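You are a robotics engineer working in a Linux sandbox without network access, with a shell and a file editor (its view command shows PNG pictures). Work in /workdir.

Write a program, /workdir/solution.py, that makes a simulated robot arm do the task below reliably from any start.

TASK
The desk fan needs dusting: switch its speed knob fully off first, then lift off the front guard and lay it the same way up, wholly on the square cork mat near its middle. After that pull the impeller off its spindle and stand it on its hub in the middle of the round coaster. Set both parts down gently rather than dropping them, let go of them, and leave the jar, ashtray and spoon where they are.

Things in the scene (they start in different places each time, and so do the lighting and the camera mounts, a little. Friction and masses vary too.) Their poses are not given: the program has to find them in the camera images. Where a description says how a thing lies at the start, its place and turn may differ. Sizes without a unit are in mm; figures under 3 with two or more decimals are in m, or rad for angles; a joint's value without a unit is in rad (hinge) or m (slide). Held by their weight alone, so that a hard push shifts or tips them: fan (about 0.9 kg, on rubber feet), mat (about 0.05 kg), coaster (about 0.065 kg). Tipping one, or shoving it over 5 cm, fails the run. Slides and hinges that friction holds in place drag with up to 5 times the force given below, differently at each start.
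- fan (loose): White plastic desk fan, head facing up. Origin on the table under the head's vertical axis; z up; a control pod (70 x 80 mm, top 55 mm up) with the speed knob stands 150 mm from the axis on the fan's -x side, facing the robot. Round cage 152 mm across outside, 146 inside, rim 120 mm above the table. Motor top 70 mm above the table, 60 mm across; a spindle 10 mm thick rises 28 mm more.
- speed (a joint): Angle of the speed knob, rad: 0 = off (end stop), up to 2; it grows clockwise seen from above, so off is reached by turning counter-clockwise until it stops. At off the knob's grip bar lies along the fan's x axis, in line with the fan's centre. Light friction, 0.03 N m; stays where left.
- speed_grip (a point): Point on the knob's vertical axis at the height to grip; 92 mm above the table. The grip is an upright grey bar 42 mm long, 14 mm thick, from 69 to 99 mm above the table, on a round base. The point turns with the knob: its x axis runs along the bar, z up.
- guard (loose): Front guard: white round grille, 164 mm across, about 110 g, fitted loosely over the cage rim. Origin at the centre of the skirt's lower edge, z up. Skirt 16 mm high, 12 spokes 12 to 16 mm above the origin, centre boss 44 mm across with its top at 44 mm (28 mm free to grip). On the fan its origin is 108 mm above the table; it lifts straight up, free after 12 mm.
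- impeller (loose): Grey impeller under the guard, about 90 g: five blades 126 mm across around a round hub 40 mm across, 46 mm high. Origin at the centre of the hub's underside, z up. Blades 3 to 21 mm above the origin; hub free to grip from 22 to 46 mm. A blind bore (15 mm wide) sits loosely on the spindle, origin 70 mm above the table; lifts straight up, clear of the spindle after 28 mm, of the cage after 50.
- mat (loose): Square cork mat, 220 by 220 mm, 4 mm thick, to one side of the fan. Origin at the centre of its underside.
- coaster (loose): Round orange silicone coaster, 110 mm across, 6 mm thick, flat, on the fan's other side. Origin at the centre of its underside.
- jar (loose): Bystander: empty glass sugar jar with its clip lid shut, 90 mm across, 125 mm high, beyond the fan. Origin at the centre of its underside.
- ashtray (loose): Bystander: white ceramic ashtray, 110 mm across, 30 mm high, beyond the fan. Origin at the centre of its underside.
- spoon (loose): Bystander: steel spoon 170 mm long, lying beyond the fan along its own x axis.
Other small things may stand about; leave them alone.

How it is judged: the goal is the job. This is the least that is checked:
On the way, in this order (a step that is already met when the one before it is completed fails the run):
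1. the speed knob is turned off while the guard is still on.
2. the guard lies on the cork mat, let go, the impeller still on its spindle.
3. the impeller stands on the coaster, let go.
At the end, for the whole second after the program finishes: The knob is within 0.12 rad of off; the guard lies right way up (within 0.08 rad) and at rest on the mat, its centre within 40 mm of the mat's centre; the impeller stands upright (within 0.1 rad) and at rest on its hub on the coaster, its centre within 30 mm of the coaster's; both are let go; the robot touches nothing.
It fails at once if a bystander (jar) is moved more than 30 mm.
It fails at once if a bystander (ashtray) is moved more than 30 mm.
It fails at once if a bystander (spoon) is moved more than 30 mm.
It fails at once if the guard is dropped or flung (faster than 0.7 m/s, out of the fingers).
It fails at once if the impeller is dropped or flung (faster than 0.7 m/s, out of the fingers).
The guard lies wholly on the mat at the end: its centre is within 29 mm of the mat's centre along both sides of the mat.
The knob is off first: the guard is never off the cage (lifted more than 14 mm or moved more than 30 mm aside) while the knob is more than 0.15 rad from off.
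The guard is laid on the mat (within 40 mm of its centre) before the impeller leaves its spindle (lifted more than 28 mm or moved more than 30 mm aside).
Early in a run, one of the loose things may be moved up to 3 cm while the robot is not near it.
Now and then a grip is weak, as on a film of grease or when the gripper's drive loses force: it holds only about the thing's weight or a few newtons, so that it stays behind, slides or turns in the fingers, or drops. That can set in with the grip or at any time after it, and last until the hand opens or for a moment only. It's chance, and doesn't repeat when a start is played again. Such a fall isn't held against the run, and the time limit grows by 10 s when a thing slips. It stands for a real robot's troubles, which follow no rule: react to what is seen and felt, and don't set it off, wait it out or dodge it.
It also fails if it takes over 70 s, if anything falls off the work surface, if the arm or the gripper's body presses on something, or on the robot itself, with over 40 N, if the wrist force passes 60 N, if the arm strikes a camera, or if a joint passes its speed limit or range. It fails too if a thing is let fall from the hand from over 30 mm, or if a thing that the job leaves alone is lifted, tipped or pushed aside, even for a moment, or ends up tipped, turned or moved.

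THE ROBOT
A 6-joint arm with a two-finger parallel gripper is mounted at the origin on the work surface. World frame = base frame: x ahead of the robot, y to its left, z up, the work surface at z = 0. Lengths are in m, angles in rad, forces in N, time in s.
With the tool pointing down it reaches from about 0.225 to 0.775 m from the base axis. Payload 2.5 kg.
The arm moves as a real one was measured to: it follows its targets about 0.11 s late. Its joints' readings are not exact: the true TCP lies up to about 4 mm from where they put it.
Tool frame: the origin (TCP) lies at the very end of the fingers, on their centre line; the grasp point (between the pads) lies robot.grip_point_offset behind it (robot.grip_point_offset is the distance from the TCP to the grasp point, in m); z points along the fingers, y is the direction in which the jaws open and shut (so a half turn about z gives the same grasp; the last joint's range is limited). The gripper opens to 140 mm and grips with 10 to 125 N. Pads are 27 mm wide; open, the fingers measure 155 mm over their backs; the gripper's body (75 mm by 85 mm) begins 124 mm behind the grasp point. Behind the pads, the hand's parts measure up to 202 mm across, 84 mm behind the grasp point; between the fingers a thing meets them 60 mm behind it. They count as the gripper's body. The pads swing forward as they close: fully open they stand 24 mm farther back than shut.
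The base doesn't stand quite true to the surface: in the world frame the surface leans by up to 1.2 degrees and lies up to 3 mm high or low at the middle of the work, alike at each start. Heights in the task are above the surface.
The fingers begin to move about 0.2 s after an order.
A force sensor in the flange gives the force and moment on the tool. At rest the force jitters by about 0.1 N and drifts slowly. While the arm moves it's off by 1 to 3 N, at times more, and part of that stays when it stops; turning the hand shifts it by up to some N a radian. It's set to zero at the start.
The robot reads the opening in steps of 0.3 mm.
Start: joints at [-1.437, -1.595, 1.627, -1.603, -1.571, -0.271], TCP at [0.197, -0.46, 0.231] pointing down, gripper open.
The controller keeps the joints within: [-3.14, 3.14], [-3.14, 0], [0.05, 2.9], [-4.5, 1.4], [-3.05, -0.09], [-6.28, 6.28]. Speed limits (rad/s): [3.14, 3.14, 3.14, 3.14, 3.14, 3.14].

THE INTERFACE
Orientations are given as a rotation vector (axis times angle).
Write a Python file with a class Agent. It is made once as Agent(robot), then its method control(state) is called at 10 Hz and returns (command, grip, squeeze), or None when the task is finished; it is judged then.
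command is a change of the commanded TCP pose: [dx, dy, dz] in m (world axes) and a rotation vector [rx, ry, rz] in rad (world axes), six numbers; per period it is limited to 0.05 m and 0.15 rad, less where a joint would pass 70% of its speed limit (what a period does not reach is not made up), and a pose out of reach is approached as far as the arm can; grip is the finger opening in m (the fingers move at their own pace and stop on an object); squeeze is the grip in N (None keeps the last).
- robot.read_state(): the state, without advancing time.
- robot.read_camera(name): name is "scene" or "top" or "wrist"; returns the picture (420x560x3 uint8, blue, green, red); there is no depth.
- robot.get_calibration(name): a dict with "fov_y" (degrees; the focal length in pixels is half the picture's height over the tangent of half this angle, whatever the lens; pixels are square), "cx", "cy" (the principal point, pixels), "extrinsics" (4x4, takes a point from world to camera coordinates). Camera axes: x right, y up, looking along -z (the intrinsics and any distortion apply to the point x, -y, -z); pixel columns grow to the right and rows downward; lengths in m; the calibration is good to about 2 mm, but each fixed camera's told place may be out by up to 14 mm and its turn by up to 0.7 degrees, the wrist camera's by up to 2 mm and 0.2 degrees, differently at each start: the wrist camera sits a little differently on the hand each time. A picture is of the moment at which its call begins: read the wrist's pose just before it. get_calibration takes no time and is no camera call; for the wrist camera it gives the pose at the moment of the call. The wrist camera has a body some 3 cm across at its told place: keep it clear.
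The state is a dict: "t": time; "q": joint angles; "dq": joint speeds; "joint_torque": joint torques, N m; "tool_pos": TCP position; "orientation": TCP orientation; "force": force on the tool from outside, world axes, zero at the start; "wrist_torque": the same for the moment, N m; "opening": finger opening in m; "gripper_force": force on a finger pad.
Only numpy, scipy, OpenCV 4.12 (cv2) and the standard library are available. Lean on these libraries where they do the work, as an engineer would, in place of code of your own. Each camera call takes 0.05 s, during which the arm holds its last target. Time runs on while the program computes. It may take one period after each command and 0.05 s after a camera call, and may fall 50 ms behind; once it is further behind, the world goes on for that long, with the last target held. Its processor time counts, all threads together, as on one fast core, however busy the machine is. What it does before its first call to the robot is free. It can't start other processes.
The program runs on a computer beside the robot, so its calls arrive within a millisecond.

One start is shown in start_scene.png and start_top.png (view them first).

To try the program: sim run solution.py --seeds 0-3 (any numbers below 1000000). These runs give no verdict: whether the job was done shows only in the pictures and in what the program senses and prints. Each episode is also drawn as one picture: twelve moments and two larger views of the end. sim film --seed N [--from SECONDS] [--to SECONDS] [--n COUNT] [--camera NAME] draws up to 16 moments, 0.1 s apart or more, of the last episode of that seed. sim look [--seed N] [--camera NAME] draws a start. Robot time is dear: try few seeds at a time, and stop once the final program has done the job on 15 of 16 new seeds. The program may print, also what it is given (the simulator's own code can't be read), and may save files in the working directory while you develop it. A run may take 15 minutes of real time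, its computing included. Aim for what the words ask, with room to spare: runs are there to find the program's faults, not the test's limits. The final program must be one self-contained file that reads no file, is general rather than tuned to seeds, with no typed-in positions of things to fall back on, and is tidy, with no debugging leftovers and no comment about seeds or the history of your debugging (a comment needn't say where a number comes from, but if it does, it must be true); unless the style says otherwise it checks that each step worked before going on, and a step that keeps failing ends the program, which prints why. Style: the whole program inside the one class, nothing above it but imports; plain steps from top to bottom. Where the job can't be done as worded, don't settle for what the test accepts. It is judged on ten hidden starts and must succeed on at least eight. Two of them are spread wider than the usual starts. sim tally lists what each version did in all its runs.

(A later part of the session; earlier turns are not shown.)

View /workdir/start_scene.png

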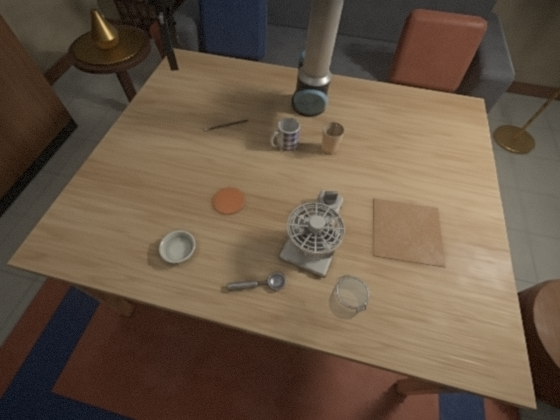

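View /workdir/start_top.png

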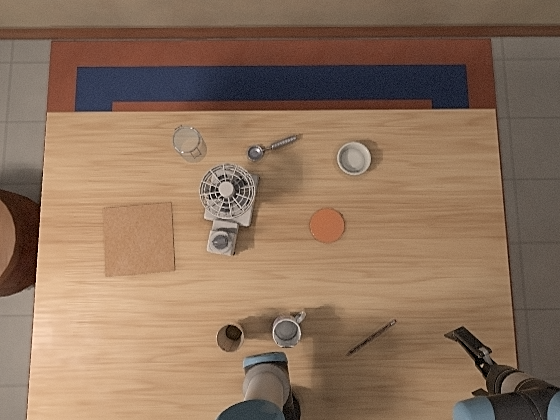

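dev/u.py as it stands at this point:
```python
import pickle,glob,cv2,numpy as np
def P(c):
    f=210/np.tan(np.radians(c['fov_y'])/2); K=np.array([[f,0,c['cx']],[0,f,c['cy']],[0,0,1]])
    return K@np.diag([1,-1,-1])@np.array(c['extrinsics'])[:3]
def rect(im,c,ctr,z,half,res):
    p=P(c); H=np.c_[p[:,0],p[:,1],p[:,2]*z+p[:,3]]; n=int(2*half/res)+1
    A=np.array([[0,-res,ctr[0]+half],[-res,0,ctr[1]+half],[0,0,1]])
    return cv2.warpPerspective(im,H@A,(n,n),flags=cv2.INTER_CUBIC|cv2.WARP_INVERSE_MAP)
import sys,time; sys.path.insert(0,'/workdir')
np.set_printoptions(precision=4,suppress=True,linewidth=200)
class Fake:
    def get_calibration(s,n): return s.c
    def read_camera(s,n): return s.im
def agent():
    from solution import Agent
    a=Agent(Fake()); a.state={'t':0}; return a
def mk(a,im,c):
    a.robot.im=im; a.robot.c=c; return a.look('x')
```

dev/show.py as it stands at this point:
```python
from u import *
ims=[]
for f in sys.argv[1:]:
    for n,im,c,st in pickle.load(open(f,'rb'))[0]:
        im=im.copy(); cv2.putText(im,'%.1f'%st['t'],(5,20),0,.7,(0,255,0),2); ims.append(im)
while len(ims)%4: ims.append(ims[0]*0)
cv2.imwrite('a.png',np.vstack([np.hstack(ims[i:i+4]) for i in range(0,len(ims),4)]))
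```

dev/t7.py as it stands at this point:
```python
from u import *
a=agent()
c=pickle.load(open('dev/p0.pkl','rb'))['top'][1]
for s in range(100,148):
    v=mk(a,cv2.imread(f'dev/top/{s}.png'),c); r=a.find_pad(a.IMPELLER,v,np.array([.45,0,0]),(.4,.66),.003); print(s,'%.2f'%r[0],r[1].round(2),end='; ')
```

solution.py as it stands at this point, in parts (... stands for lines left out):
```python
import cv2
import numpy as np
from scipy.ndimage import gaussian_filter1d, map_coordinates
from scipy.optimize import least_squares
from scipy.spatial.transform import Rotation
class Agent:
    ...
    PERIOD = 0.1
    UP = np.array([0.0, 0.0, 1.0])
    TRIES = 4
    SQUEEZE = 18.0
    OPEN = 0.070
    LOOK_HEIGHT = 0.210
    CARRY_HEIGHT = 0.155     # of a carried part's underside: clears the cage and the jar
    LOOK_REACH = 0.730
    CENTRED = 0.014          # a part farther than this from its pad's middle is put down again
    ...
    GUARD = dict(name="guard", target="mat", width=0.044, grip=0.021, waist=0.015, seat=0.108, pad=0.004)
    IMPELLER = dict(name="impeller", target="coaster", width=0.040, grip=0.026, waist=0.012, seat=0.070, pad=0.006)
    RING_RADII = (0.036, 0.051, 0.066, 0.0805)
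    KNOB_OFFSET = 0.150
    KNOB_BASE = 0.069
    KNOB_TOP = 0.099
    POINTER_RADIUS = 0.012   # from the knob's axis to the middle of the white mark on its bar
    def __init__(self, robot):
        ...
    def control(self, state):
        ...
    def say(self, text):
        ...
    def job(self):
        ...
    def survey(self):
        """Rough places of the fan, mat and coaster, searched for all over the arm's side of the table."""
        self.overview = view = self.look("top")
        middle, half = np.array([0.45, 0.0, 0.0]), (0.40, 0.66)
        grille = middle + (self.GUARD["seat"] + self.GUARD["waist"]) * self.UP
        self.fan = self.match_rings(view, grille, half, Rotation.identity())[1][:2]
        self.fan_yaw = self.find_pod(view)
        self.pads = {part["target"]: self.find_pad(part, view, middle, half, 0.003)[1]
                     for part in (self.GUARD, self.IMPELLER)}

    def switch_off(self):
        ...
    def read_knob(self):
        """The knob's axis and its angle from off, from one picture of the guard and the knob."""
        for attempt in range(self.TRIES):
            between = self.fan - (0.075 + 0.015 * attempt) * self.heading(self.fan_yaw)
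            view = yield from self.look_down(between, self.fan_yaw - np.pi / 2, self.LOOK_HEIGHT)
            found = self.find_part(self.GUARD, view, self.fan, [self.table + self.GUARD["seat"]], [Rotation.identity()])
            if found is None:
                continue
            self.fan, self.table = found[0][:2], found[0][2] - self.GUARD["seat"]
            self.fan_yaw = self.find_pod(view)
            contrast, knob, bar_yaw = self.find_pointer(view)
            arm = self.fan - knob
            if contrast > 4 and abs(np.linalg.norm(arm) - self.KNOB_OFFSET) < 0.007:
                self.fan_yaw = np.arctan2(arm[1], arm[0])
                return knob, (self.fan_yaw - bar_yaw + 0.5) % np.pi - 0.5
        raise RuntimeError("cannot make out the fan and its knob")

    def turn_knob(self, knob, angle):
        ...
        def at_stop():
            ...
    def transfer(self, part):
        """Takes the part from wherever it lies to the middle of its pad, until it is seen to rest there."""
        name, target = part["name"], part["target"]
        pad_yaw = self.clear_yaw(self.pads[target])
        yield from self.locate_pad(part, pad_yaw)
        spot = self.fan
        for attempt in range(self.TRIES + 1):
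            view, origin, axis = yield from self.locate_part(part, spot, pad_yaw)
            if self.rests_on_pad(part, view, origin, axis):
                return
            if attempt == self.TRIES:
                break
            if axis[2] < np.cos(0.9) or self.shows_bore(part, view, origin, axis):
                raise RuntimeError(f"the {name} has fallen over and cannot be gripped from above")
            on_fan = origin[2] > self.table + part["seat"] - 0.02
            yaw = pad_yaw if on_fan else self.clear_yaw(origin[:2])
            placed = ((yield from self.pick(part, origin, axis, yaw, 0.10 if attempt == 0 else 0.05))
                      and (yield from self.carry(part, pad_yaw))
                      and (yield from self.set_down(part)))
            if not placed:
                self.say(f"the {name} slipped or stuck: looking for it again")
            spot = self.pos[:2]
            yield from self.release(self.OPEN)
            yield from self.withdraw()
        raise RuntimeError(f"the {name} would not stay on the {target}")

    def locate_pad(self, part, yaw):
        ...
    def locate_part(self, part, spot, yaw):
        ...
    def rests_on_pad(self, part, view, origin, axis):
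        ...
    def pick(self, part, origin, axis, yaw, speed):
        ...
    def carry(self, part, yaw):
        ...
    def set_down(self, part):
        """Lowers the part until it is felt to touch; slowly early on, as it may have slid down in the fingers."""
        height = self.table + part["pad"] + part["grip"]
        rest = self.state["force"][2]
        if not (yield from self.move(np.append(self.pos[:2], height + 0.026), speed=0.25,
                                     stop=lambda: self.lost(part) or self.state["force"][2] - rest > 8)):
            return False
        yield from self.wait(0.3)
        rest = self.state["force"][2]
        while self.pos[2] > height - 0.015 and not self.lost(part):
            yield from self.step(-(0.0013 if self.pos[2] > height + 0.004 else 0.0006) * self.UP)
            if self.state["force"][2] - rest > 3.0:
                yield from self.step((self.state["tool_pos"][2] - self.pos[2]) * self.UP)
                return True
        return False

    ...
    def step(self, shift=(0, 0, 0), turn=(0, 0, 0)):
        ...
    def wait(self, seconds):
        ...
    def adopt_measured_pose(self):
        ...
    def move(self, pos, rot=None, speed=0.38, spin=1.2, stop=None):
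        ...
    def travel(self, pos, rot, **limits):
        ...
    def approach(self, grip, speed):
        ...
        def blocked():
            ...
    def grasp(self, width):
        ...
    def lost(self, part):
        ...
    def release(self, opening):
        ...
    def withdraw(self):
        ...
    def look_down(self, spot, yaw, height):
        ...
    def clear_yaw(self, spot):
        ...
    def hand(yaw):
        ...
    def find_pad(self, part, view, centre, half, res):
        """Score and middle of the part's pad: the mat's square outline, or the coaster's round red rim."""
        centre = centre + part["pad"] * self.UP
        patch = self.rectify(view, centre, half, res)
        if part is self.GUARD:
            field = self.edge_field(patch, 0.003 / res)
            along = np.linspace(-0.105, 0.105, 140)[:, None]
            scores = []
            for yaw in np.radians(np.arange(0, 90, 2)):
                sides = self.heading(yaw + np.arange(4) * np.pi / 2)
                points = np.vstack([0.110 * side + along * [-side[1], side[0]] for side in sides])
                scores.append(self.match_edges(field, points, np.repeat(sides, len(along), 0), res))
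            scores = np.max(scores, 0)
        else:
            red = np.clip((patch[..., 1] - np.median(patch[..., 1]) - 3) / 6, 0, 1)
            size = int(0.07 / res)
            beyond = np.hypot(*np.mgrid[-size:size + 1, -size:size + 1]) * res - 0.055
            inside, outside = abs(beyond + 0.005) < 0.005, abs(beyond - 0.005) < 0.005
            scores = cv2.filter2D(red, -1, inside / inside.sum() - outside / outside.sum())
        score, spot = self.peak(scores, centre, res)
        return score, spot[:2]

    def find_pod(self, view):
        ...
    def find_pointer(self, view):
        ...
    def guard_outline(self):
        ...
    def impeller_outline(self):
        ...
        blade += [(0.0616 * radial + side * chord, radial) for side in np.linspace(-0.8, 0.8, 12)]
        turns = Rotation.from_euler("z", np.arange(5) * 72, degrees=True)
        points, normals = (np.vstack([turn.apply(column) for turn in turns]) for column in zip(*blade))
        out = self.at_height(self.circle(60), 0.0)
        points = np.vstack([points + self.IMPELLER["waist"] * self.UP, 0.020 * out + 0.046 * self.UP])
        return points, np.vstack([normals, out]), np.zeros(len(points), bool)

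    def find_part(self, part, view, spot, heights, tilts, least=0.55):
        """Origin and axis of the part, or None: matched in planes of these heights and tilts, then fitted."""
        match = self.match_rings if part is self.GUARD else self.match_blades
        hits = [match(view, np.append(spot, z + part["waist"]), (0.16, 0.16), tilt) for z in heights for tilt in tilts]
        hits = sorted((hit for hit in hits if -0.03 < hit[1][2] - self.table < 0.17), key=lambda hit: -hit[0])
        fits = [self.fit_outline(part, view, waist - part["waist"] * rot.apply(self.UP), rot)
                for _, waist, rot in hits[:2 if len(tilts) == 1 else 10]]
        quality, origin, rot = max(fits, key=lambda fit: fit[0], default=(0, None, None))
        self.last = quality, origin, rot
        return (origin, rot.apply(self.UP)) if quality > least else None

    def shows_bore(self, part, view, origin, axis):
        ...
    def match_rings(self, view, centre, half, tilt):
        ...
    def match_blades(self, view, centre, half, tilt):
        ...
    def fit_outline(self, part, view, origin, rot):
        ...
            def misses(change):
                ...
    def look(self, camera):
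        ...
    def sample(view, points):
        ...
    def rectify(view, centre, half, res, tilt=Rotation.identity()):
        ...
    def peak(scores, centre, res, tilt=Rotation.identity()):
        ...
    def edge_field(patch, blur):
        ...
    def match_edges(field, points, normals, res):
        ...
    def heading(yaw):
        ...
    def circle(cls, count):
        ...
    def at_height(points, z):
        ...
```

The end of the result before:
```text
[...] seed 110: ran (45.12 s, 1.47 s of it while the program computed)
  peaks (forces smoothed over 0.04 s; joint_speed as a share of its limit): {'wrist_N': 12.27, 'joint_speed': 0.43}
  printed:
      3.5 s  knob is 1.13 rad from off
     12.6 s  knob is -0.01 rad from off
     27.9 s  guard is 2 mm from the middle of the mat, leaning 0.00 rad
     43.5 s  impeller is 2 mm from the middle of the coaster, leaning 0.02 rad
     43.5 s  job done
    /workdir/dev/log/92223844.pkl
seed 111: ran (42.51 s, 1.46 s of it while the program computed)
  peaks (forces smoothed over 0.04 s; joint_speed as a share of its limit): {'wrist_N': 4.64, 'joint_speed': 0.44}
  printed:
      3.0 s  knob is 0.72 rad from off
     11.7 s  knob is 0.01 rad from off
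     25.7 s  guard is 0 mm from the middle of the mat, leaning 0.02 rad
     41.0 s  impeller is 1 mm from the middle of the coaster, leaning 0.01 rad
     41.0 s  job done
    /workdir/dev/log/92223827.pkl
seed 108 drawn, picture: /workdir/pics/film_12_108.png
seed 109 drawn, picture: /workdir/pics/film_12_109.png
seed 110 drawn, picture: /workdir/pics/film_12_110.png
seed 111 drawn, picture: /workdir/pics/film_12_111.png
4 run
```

```bash
cd /workdir; cat > dev/t9.py <<'E'
from u import *
sh,log=pickle.load(open(sys.argv[1],'rb'))
for st,p,o in log:
    t=st['t']
    if float(sys.argv[2])<t<float(sys.argv[3]): print('%.2f'%t,st['force'].round(1),st['wrist_torque'].round(2),st['tool_pos'],'cmd %.4f op %.4f gf %.1f'%(p[2],st['opening'],st['gripper_force']))
E
python3 dev/t9.py dev/log/92223400.pkl 16.8 19.5
```

View /workdir/pics/film_8_103.png

```text
16.85 [-1.3  0.4  0.3] [-0.01  0.03 -0.02] [ 0.5486 -0.1443  0.1327] cmd 0.1232 op 0.0698 gf 0.0
16.95 [-0.6  0.8 -1. ] [ 0.01  0.03 -0.02] [ 0.5485 -0.1443  0.1265] cmd 0.1232 op 0.0698 gf 0.0
17.05 [-0.6  0.1 -0.8] [ 0.01  0.03 -0.02] [ 0.5485 -0.1443  0.1238] cmd 0.1232 op 0.0698 gf 0.0
17.15 [-0.4  0.3 -0.4] [-0.    0.01 -0.01] [ 0.5486 -0.1443  0.1232] cmd 0.1232 op 0.0698 gf 0.0
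17.25 [-0.1  0.3 -0.5] [ 0.01  0.   -0.01] [ 0.5486 -0.1443  0.1232] cmd 0.1232 op 0.0698 gf 0.0
17.35 [ 0.1  0.2 -0.1] [ 0.01  0.02 -0.  ] [ 0.5486 -0.1443  0.1232] cmd 0.1232 op 0.0698 gf 0.0
17.45 [-0.   0.2 -0.5] [ 0.    0.   -0.01] [ 0.5486 -0.1443  0.1232] cmd 0.1232 op 0.0478 gf 0.0
17.55 [-0.5  0.5  1.6] [ 0.07  0.01 -0.01] [ 0.5487 -0.1444  0.1234] cmd 0.1232 op 0.0427 gf 20.0
17.65 [-0.8  0.5  1.9] [ 0.06  0.01 -0.02] [ 0.5487 -0.1444  0.1234] cmd 0.1267 op 0.0427 gf 20.0
17.75 [-0.   0.4 -1.9] [ 0.04  0.02 -0.01] [ 0.5485 -0.1443  0.1239] cmd 0.1354 op 0.0427 gf 19.7
17.85 [-0.3  0.7 -3. ] [0.03 0.   0.  ] [ 0.5484 -0.1442  0.1276] cmd 0.1469 op 0.0427 gf 19.7
17.95 [ 0.5  1.3 -2.2] [ 0.05  0.01 -0.  ] [ 0.5485 -0.1442  0.1358] cmd 0.1583 op 0.0427 gf 19.7
18.05 [ 0.5  0.3 -1.8] [ 0.04 -0.01  0.  ] [ 0.5486 -0.1443  0.1467] cmd 0.1670 op 0.0427 gf 19.5
18.15 [-0.5  0.1 -1.5] [ 0.05 -0.01 -0.  ] [ 0.5487 -0.1443  0.1576] cmd 0.1705 op 0.0431 gf 14.3
18.25 [-0.7  0.4 -1.3] [ 0.03 -0.    0.  ] [ 0.5487 -0.1444  0.1659] cmd 0.1705 op 0.0431 gf 12.2
18.35 [ 0.8  0.4 -0.3] [ 0.04 -0.04  0.02] [ 0.5482 -0.1449  0.1698] cmd 0.1705 op 0.0342 gf 0.0
18.45 [-0.2  0.1  0.1] [-0.03  0.04 -0.  ] [ 0.5464 -0.1463  0.1705] cmd 0.1705 op 0.0007 gf 0.0
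18.55 [0.4 0.5 0.3] [-0.    0.01 -0.01] [ 0.546  -0.1467  0.1706] cmd 0.1705 op 0.0000 gf 0.0
18.65 [-0.   0.5  0.4] [-0.01  0.01 -0.01] [ 0.5459 -0.1467  0.1706] cmd 0.1705 op 0.0224 gf 0.0
18.75 [0.5 0.8 0.6] [0.01 0.02 0.  ] [ 0.5459 -0.1467  0.1706] cmd 0.1705 op 0.0475 gf 0.0
18.85 [-0.1  0.3  0.3] [ 0.    0.01 -0.  ] [ 0.5459 -0.1467  0.1706] cmd 0.1727 op 0.0692 gf 0.0
18.95 [-0.2 -0.1 -0.4] [-0.04 -0.02 -0.01] [ 0.5454 -0.146   0.171 ] cmd 0.1784 op 0.0698 gf 0.0
19.05 [-0.7 -0.9 -0.6] [-0.09 -0.03 -0.  ] [ 0.5428 -0.142   0.1733] cmd 0.1861 op 0.0698 gf 0.0
19.15 [ 1.  -0.3 -1. ] [-0.04 -0.05  0.  ] [ 0.5373 -0.1335  0.1787] cmd 0.1945 op 0.0698 gf 0.0
19.25 [-0.3  0.8 -0. ] [-0.01  0.01 -0.02] [ 0.5298 -0.1217  0.1862] cmd 0.2022 op 0.0698 gf 0.0
19.35 [ 1.1  1.  -1. ] [ 0.05 -0.02  0.02] [ 0.5217 -0.1088  0.1943] cmd 0.2078 op 0.0698 gf 0.0
19.45 [-1.1  0.6  0.4] [ 0.06  0.05 -0.01] [ 0.5141 -0.097   0.2018] cmd 0.2100 op 0.0698 gf 0.0
```

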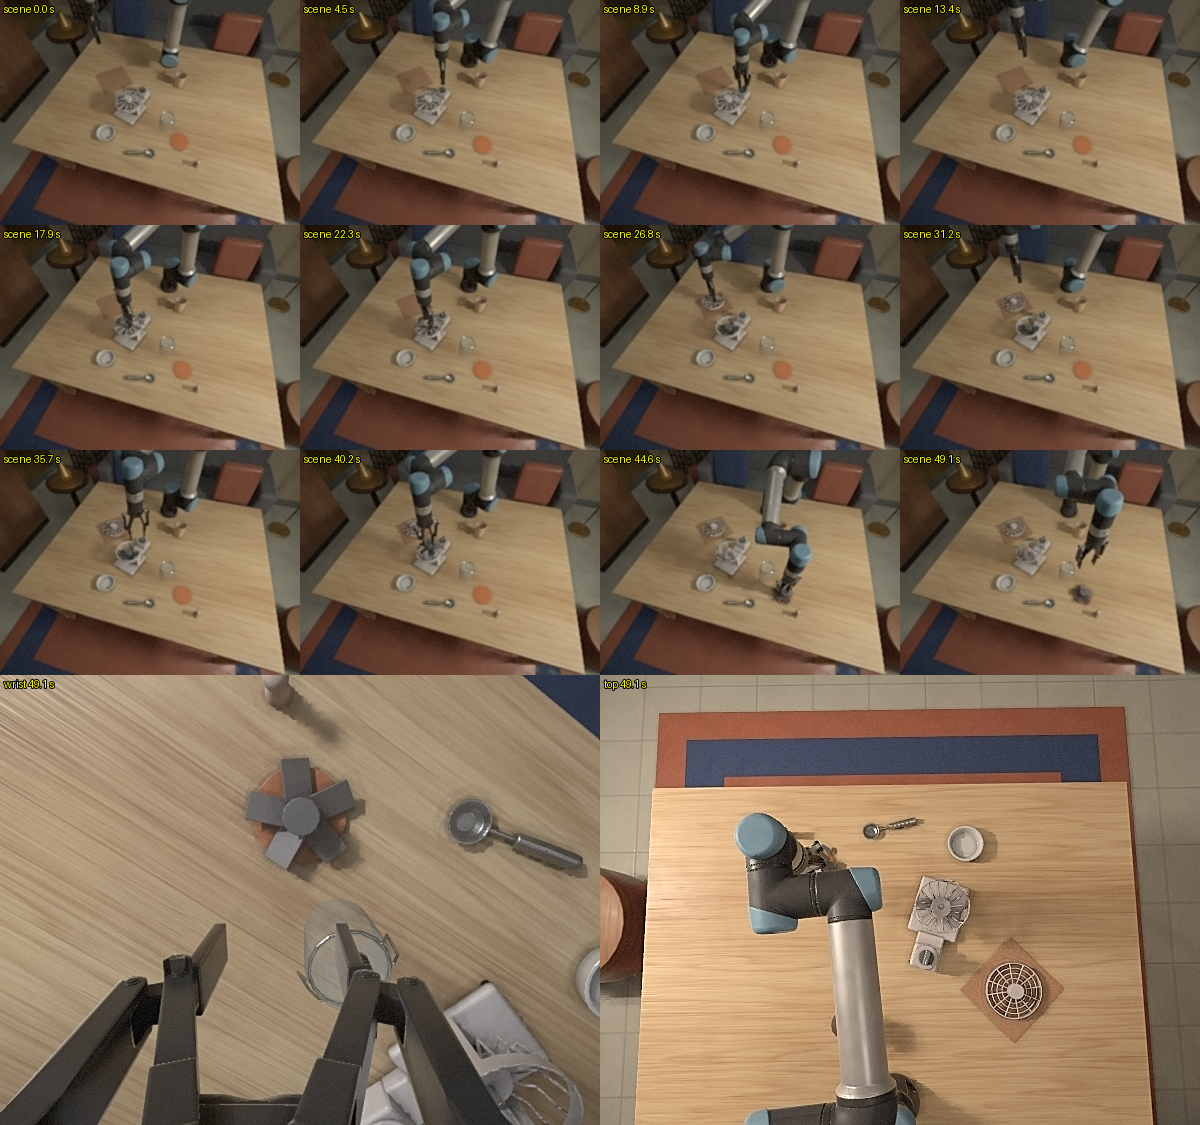

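```bash
cd /workdir; python3 - <<'E'
s=open('solution.py').read()
s=s.replace('''            yield from self.step(-(0.0013 if self.pos[2] > height + 0.004 else 0.0006) * self.UP)
            if self.state["force"][2] - rest > 3.0:
''','''            pace, touch = (0.0013, 5.0) if self.pos[2] > height + 0.004 else (0.0006, 3.0)
            yield from self.step(-pace * self.UP)
            if self.state["force"][2] - rest > touch:
''')
s=s.replace('''        score, spot = self.peak(scores, centre, res)
        return score, spot[:2]
''','''        fan = (self.fan - centre[:2]) / res + np.array(scores.shape[::-1]) // 2
        cv2.circle(scores, fan.astype(int), int(0.12 / res), -1.0, cv2.FILLED)  # the fan's base is square too
        score, spot = self.peak(scores, centre, res)
        return score, spot[:2]
''')
s=s.replace("        self.last = quality, origin, rot\n","").replace("least=0.55","least=0.58")
open('solution.py','w').write(s)
E
for s in $(seq 200 279); do f=$(sim look --seed $s --camera top | awk '{print $2}'); mv $f dev/top/$s.png; done
cat > dev/t10.py <<'E'
from u import *
a=agent(); c=pickle.load(open('dev/p0.pkl','rb'))['top'][1]
pk=a.peak; rec=[]
def peak(sc,ce,res,*t):
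    r=pk(sc,ce,res,*t); m=sc.copy(); cv2.circle(m,cv2.minMaxLoc(m)[3],int(.05/res),-1.0,-1); rec.append((r[0],m.max())); return r
a.peak=peak; rows=[]
for f in sorted(glob.glob('dev/top/*')):
    rec.clear(); mk(a,cv2.imread(f),c); a.survey(); m,co=a.pads['mat']-a.fan,a.pads['coaster']-a.fan
    rows.append([int(f[-7:-4]),*np.ravel(rec),m[1]*co[1]<0,np.linalg.norm(m),np.linalg.norm(co),a.fan_yaw,*[np.linalg.norm(p) for p in (a.fan,*a.pads.values())]])
r=np.array(rows); np.set_printoptions(precision=2); print(r.min(0)); print(r.max(0))
for k in (1,3,5): print(r[np.argsort(r[:,k]/r[:,k+1])[:3]])
a=agent(); fo=a.fit_outline
from scipy.spatial.transform import Rotation as R
for f in sorted(glob.glob('dev/log/*')):
    sh,log=pickle.load(open(f,'rb')); out=[]
    mk(a,*sh[0][1:3]); a.table=0; a.survey(); a.table=-.004
    for s in sh[1:]:
        v=mk(a,*s[1:3]); o=[]
        for part in (a.GUARD,a.IMPELLER):
            q=[]; a.fit_outline=lambda *x:(q.append(fo(*x)),q[-1])[1]
            r=a.find_part(part,v,v['eye'][:2],np.arange(0,.13,.012)-.004,[R.identity()]); o.append('%.2f'%max(x[0] for x in q)+('(%.0f)'%(r[0][2]*1e3) if r else '')+('BORE' if r and a.shows_bore(part,v,*r) else ''))
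        out.append('/'.join(o))
    F=np.array([l[0]['force'] for l in log]); g=np.array([l[0]['gripper_force'] for l in log]); z=np.array([l[0]['tool_pos'][2] for l in log])
    print(*out,' zforce range carrying',np.ptp(F[(g>5)&(z>.036)&(np.array([l[0]['opening'] for l in log])>.03),2]).round(1))
E
python3 dev/t10.py
mk(){ cat solution.py dev/tail.py > dev/dbg.py; sed "s/__DROPS__/$1/" dev/drop.py >> dev/dbg.py; }
mv dev/log/* dev/old/
mk "dict(impeller=(0.125,0))"; sim run dev/dbg.py --seeds 4
mk "dict(impeller=(0.16,0.003))"; sim run dev/dbg.py --seeds 5
mk "dict(guard=(0.16,0.13))"; sim run dev/dbg.py --seeds 6
```

```text
[100.     0.16   0.06   0.41   0.27   0.49   0.06   1.     0.24   0.25  -0.73   0.52   0.44   0.45]
[279.     0.45   0.11   0.84   0.47   0.86   0.16   1.     0.41   0.4    0.83   0.74   0.74   0.74]
[[228.     0.16   0.11   0.66   0.39   0.49   0.07   1.     0.3    0.31   0.02   0.74   0.7    0.74]
 [116.     0.26   0.09   0.68   0.32   0.69   0.13   1.     0.31   0.34   0.34   0.61   0.7    0.65]
 [265.     0.3    0.1    0.46   0.34   0.78   0.06   1.     0.28   0.33   0.16   0.59   0.62   0.56]]
[[250.     0.29   0.08   0.59   0.47   0.69   0.06   1.     0.33   0.33  -0.37   0.65   0.7    0.56]
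 [277.     0.32   0.08   0.41   0.33   0.72   0.06   1.     0.28   0.34  -0.3    0.68   0.63   0.67]
 [108.     0.37   0.07   0.43   0.33   0.71   0.06   1.     0.36   0.3   -0.08   0.59   0.63   0.5 ]]
[[207.     0.4    0.08   0.69   0.33   0.5    0.14   1.     0.31   0.32  -0.32   0.65   0.54   0.74]
 [203.     0.31   0.09   0.67   0.35   0.54   0.15   1.     0.36   0.34  -0.07   0.67   0.66   0.69]
 [136.     0.4    0.08   0.71   0.32   0.67   0.16   1.     0.37   0.28  -0.37   0.6    0.7    0.56]]
0.90(102)/0.37 0.88(103)/0.34 0.28/0.38 0.91(102)/0.39 0.96(-2)/0.42 0.19/0.30 0.36/0.81(65) 0.20/0.82(-3)  zforce range carrying 4.7
0.86(103)/0.42 0.79(102)/0.42 0.23/0.35 0.91(102)/0.38 0.88(102)/0.46 0.93(-6)/0.43 0.21/0.26 0.35/0.81(65) 0.23/0.83(-0)  zforce range carrying 5.4
0.87(102)/0.38 0.87(102)/0.42 0.19/0.31 0.90(102)/0.44 0.93(-6)/0.42 0.17/0.29 0.35/0.74(65) 0.23/0.84(-0)  zforce range carrying 5.4
0.77(103)/0.39 0.88(104)/0.38 0.23/0.32 0.92(103)/0.39 0.96(-4)/0.41 0.22/0.28 0.34/0.83(66) 0.20/0.83(0)  zforce range carrying 4.4
0.85(105)/0.43 0.87(104)/0.43 0.23/0.32 0.87(104)/0.45 0.92(-3)/0.45 0.25/0.34 0.38/0.79(67) 0.24/0.85(2)  zforce range carrying 7.1
0.87(105)/0.35 0.88(105)/0.40 0.23/0.31 0.94(105)/0.37 0.95(-0)/0.40 0.20/0.28 0.37/0.73(68) 0.22/0.87(1)  zforce range carrying 4.5
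seed 4: ran (51.33 s, 1.63 s of it while the program computed)
  peaks (forces smoothed over 0.04 s; joint_speed as a share of its limit): {'wrist_N': 14.85, 'joint_speed': 0.47}
  printed:
      3.5 s  knob is 0.96 rad from off
     12.3 s  knob is 0.00 rad from off
     28.1 s  guard is 1 mm from the middle of the mat, leaning 0.01 rad
    DROP impeller 35.6333
     36.2 s  the impeller slipped or stuck: looking for it again
     49.8 s  impeller is 0 mm from the middle of the coaster, leaning 0.01 rad
     49.8 s  job done
    /workdir/dev/log/92227485.pkl
seed 4 drawn, picture: /workdir/pics/film_13_4.png
1 run
seed 5: ran (61.29 s, 17.54 s of it while the program computed)
  peaks (forces smoothed over 0.04 s; joint_speed as a share of its limit): {'wrist_N': 6.79, 'joint_speed': 0.54}
  printed:
      3.6 s  knob is 0.90 rad from off
     12.4 s  knob is 0.01 rad from off
     27.6 s  guard is 1 mm from the middle of the mat, leaning 0.01 rad
    DROP impeller 35.875
     36.5 s  the impeller slipped or stuck: looking for it again
     56.6 s  giving up: cannot find the impeller right way up
    /workdir/dev/log/92228154.pkl
seed 5 drawn, picture: /workdir/pics/film_14_5.png
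1 run
seed 6: ran (52.83 s, 1.68 s of it while the program computed)
  peaks (forces smoothed over 0.04 s; joint_speed as a share of its limit): {'wrist_N': 11.72, 'joint_speed': 0.49}
  printed:
      3.1 s  knob is 1.16 rad from off
     12.1 s  knob is -0.00 rad from off
    DROP guard 19.4917
     20.1 s  the guard slipped or stuck: looking for it again
     22.3 s  guard is 90 mm from the middle of the mat, leaning 0.02 rad
     35.3 s  guard is 2 mm from the middle of the mat, leaning 0.01 rad
     51.3 s  impeller is 1 mm from the middle of the coaster, leaning 0.01 rad
     51.3 s  job done
    /workdir/dev/log/92228656.pkl
seed 6 drawn, picture: /workdir/pics/film_15_6.png
1 run
```

```bash
cd /workdir; python3 - <<'E'
import sys; sys.path.insert(0,'dev')
from u import *
sh,_=pickle.load(open('dev/log/92228154.pkl','rb'))
ims=[s[1] for s in sh[8:12]]+[cv2.imread('dev/top/228.png'),cv2.imread('dev/top/250.png')]
cv2.imwrite('a.png',np.vstack([np.hstack(ims[:3]),np.hstack(ims[3:])]))
E
```

View /workdir/a.png

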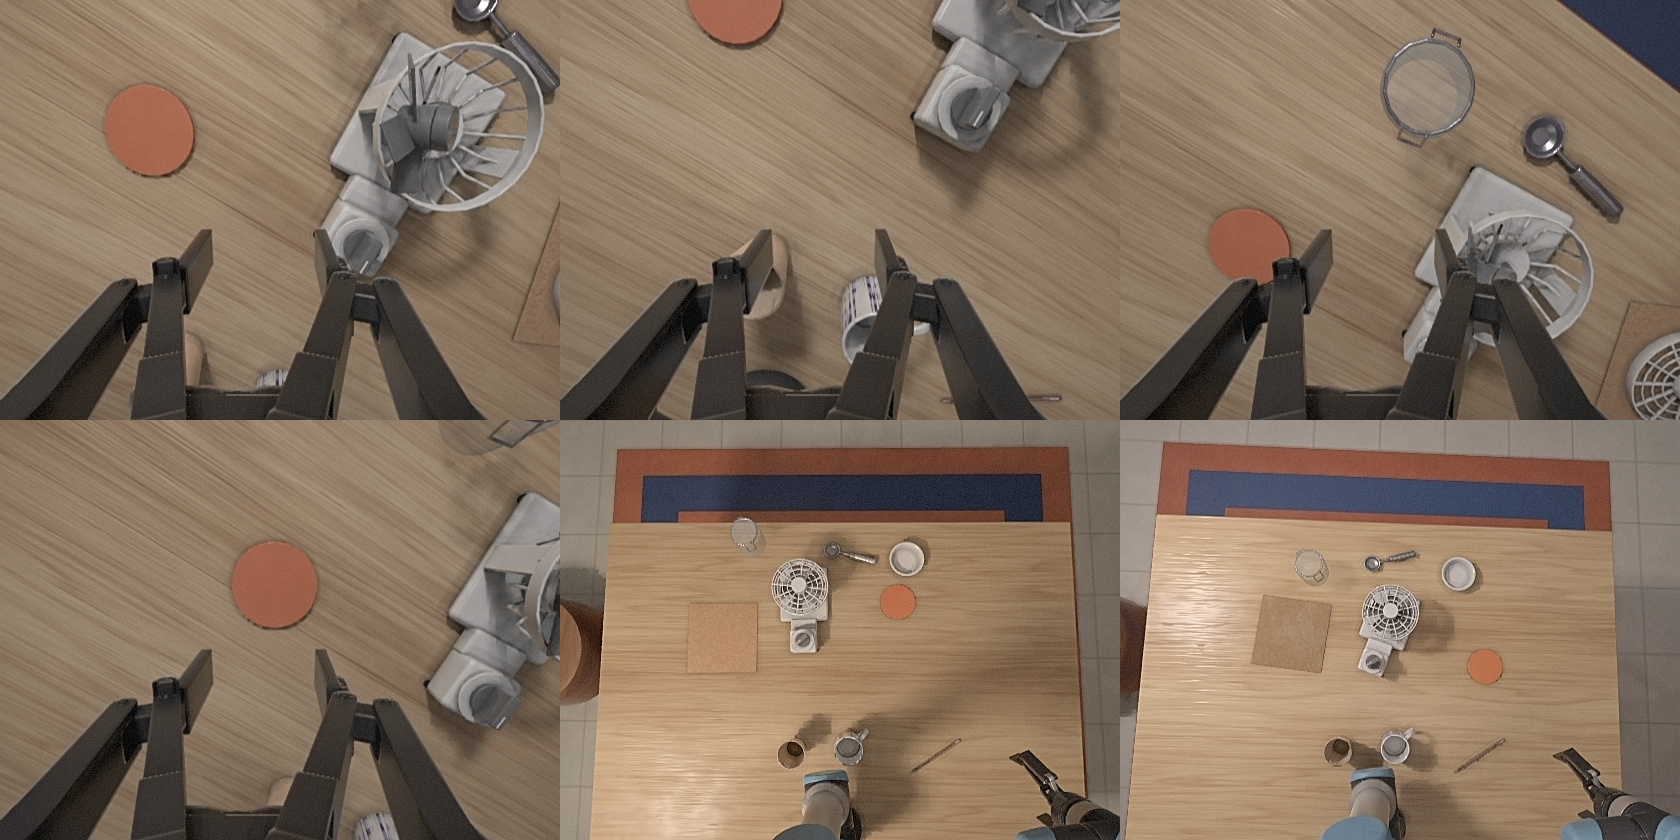

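```bash
cd /workdir; cat > dev/t11.py <<'E'
from u import *
from scipy.spatial.transform import Rotation as R
a=agent(); c=pickle.load(open('dev/p0.pkl','rb'))['top'][1]
for s in (228,116,115):
    v=mk(a,cv2.imread(f'dev/top/{s}.png'),c)
    print(s,[round(a.match_rings(v,np.array([.45,0,z]),(.4,.66),R.identity())[0],2) for z in (.06,.09,.123,.15,.18,.21)])
for f in glob.glob('dev/old/*')+glob.glob('dev/log/*'):
    v=mk(a,*pickle.load(open(f,'rb'))[0][0][1:3]); print(round(a.match_rings(v,np.array([.45,0,.123]),(.4,.66),R.identity())[0],2),end=' ')
E
python3 dev/t11.py
mk(){ cat solution.py dev/tail.py > dev/dbg.py; sed "s/__DROPS__/$1/" dev/drop.py >> dev/dbg.py; }
mk "dict(guard=(0.153,0), impeller=(0.16,0.09))"; sim run dev/dbg.py --seeds 3
```

```text
228 [0.13, 0.14, 0.16, 0.36, 0.33, 0.17]
116 [0.15, 0.19, 0.26, 0.42, 0.25, 0.09]
115 [0.17, 0.15, 0.26, 0.39, 0.2, 0.11]
0.41 0.41 0.39 0.37 0.34 0.38 0.4 0.37 0.32 0.38 0.37 seed 3: ran (50.87 s, 4.67 s of it while the program computed)
  peaks (forces smoothed over 0.04 s; joint_speed as a share of its limit): {'wrist_N': 10.15, 'joint_speed': 0.41}
  printed:
      3.5 s  knob is 1.21 rad from off
     12.6 s  knob is -0.02 rad from off
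    DROP guard 20.1167
     20.7 s  the guard slipped or stuck: looking for it again
     34.3 s  guard is 2 mm from the middle of the mat, leaning 0.00 rad
    DROP impeller 42.925
     43.5 s  the impeller slipped or stuck: looking for it again
     49.3 s  giving up: the impeller has fallen over and cannot be gripped from above
    /workdir/dev/log/92229535.pkl
seed 3 drawn, picture: /workdir/pics/film_16_3.png
1 run
```

```bash
cd /workdir; python3 - <<'E'
s=open('solution.py').read()
old=s[s.index('        grille = middle +'):s.index('        self.fan_yaw = self.find_pod(view)\n        self.pads')]
s=s.replace(old,'''        grille = self.GUARD["seat"] + self.GUARD["waist"]
        hits = [self.match_rings(view, middle + (grille + error) * self.UP, half, Rotation.identity())
                for error in (-0.02, 0.0, 0.02)]
        self.fan = max(hits, key=lambda hit: hit[0])[1][:2]
''')
open('solution.py','w').write(s)
import sys; sys.path.insert(0,'dev')
from u import *
from scipy.spatial.transform import Rotation as R
sh,log=pickle.load(open('dev/log/92229535.pkl','rb'))
for st,p,o in log[::4]:
    if 22<st['t']<27: print(round(st['t'],1),st['tool_pos'],R.from_rotvec(st['orientation']).apply([0,0,-1]),st['force'].round(1),st['opening'])
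cv2.imwrite('a.png',np.hstack([sh[5][1],sh[-1][1]]))
E
```

View /workdir/a.png

```text
22.3 [0.5374 0.0906 0.2101] [-0.0004 -0.      1.    ] [-1.8  0.6 -0.7] 0.069834
22.7 [0.5529 0.043  0.21  ] [0.0002 0.     1.    ] [-1.6 -0.7  0.6] 0.069834
23.1 [0.5595 0.025  0.2096] [0.0002 0.     1.    ] [-1.7 -0.2 -0.9] 0.069834
23.5 [0.5998 0.0431 0.1867] [ 0.0001 -0.      1.    ] [-2.  -0.8 -0.7] 0.069834
23.9 [0.6268 0.0555 0.1709] [ 0.0002 -0.0001  1.    ] [-2.3 -0.3 -0.1] 0.069834
24.3 [0.6271 0.0555 0.1655] [-0.0002  0.      1.    ] [-1.7 -0.2 -0.2] 0.069834
24.7 [0.6271 0.0556 0.1485] [-0.0001 -0.      1.    ] [-1.4 -0.9 -0.5] 0.069834
25.1 [0.6271 0.0556 0.1315] [-0.0001 -0.      1.    ] [-1.8  0.4 -0.8] 0.069834
25.5 [0.6271 0.0557 0.126 ] [-0. -0.  1.] [-1.6 -0.6 -0.4] 0.069834
25.9 [0.6272 0.0557 0.1261] [-0.0004  0.      1.    ] [-1.8 -0.4  1.2] 0.042714
26.3 [0.627  0.0557 0.1385] [ 0.0007 -0.0001  1.    ] [-0.4 -0.8 -2.6] 0.042714
26.7 [0.627  0.0563 0.1723] [-0.0005  0.0001  1.    ] [-1.4 -1.3 -1.5] 0.042714
```

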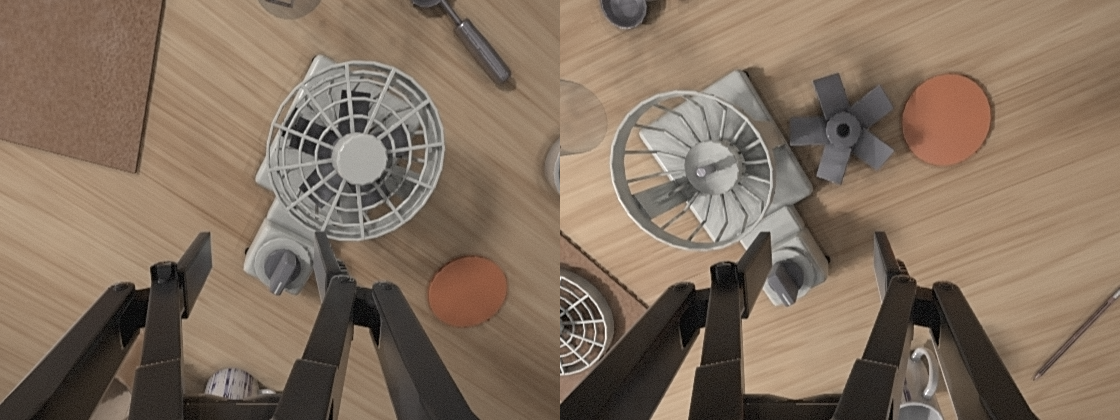

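```bash
cd /workdir; mk(){ cat solution.py dev/tail.py > dev/dbg.py; sed "s/__DROPS__/$1/" dev/drop.py >> dev/dbg.py; }
mk "dict(guard=(0.16,0.004), impeller=(0.165,0))"; sim run dev/dbg.py --seeds 7; f=$(ls dev/log/*|tail -1); python3 dev/show.py $f; python3 - $f <<'E'
import sys; sys.path.insert(0,'dev')
from u import *
from scipy.spatial.transform import Rotation as R
sh,log=pickle.load(open(sys.argv[1],'rb'))
for st,p,o in log[::3]:
    ax=R.from_rotvec(st['orientation']).apply([0,0,-1])
    if ax[2]<.997: print(round(st['t'],1),st['tool_pos'],ax,st['force'].round(1),st['opening'])
E
```

View /workdir/a.png

```text
seed 7: ran (49.88 s, 3.48 s of it while the program computed)
  peaks (forces smoothed over 0.04 s; joint_speed as a share of its limit): {'wrist_N': 7.33, 'joint_speed': 0.41}
  printed:
      3.8 s  knob is 0.74 rad from off
     12.5 s  knob is -0.01 rad from off
    DROP guard 20.325
     20.9 s  the guard slipped or stuck: looking for it again
     31.8 s  the guard slipped or stuck: looking for it again
     39.0 s  the guard slipped or stuck: looking for it again
     45.6 s  the guard slipped or stuck: looking for it again
     47.9 s  giving up: the guard would not stay on the mat
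    /workdir/dev/log/92230274.pkl
seed 7 drawn, picture: /workdir/pics/film_17_7.png
1 run
```

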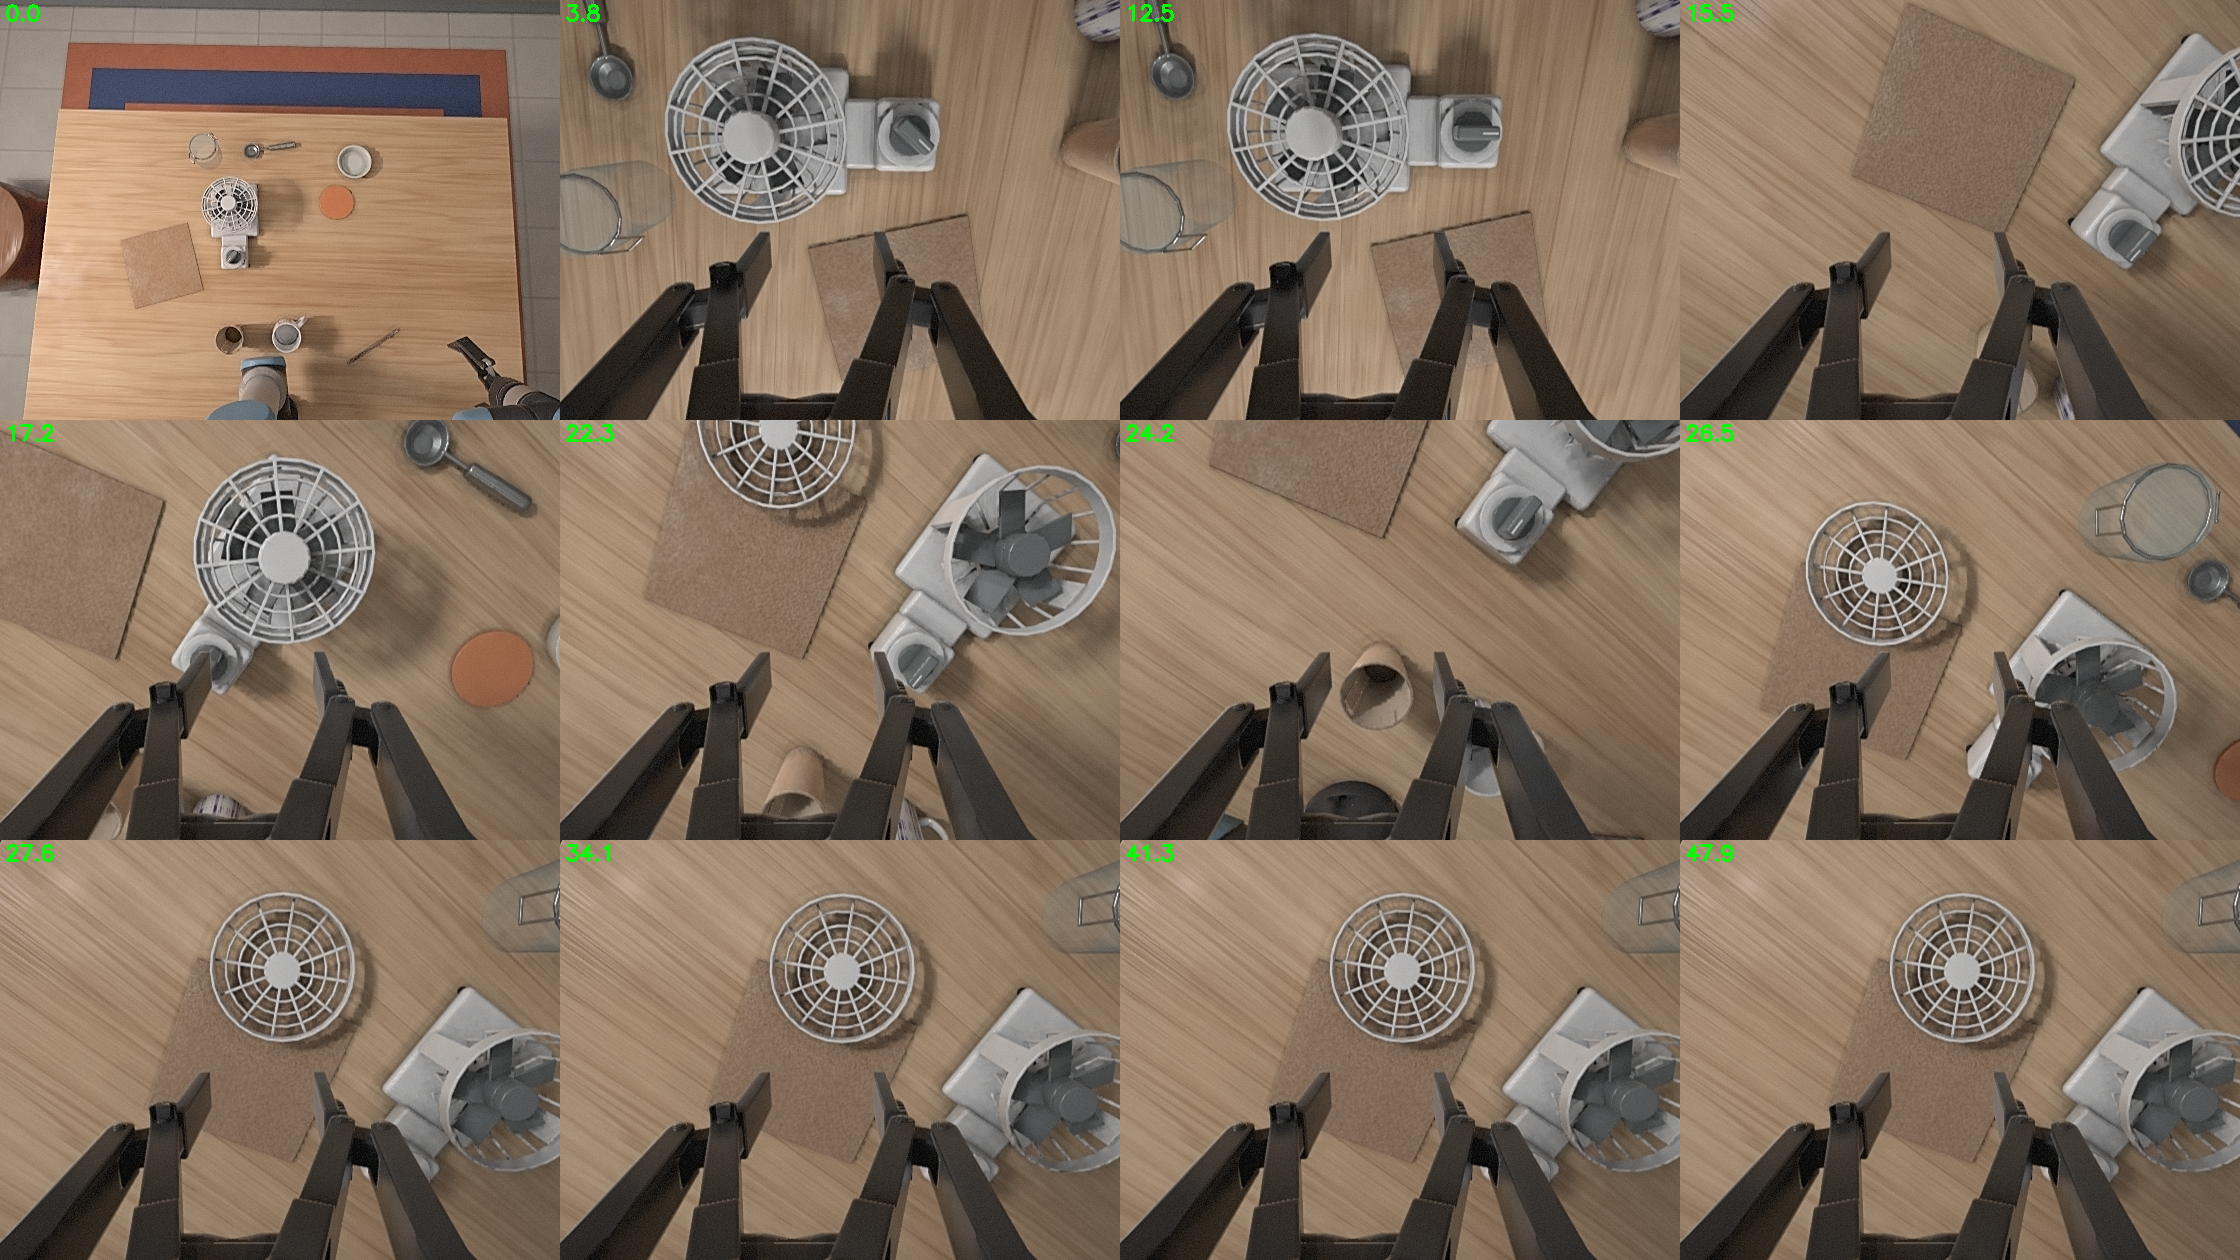

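```bash
cd /workdir; python3 - <<'E'
s=open('solution.py').read()
s=s.replace('f"the {name} slipped or stuck: looking for it again"','f"the {name} was missed, slipped or stuck: looking for it again"')
s=s.replace('f"the {name} would not stay on the {target}"','f"could not get the {name} onto the {target} in {self.TRIES} tries"')
open('solution.py','w').write(s)
E
mk(){ cat solution.py dev/tail.py > dev/dbg.py; sed "s/__DROPS__/$1/" dev/drop.py >> dev/dbg.py; }
mk "dict(impeller=(0.16,0))"; sim run dev/dbg.py --seeds 7; f=$(ls dev/log/*|tail -1); python3 dev/show.py $f; python3 - $f <<'E'
import sys; sys.path.insert(0,'dev')
from u import *
from scipy.spatial.transform import Rotation as R
sh,log=pickle.load(open(sys.argv[1],'rb'))
for st,p,o in log[::3]:
    ax=R.from_rotvec(st['orientation']).apply([0,0,-1])
    if ax[2]<.997: print(round(st['t'],1),st['tool_pos'],ax,st['force'].round(1),st['opening'])
E
```

View /workdir/a.png

```text
seed 7: ran (52.3 s, 1.85 s of it while the program computed)
  peaks (forces smoothed over 0.04 s; joint_speed as a share of its limit): {'wrist_N': 7.64, 'joint_speed': 0.41}
  printed:
      3.8 s  knob is 0.74 rad from off
     12.5 s  knob is 0.02 rad from off
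     27.5 s  guard is 1 mm from the middle of the mat, leaning 0.01 rad
    DROP impeller 35.325
     35.9 s  the impeller was missed, slipped or stuck: looking for it again
     50.7 s  impeller is 0 mm from the middle of the coaster, leaning 0.01 rad
     50.7 s  job done
    /workdir/dev/log/92231040.pkl
seed 7 drawn, picture: /workdir/pics/film_18_7.png
1 run
```

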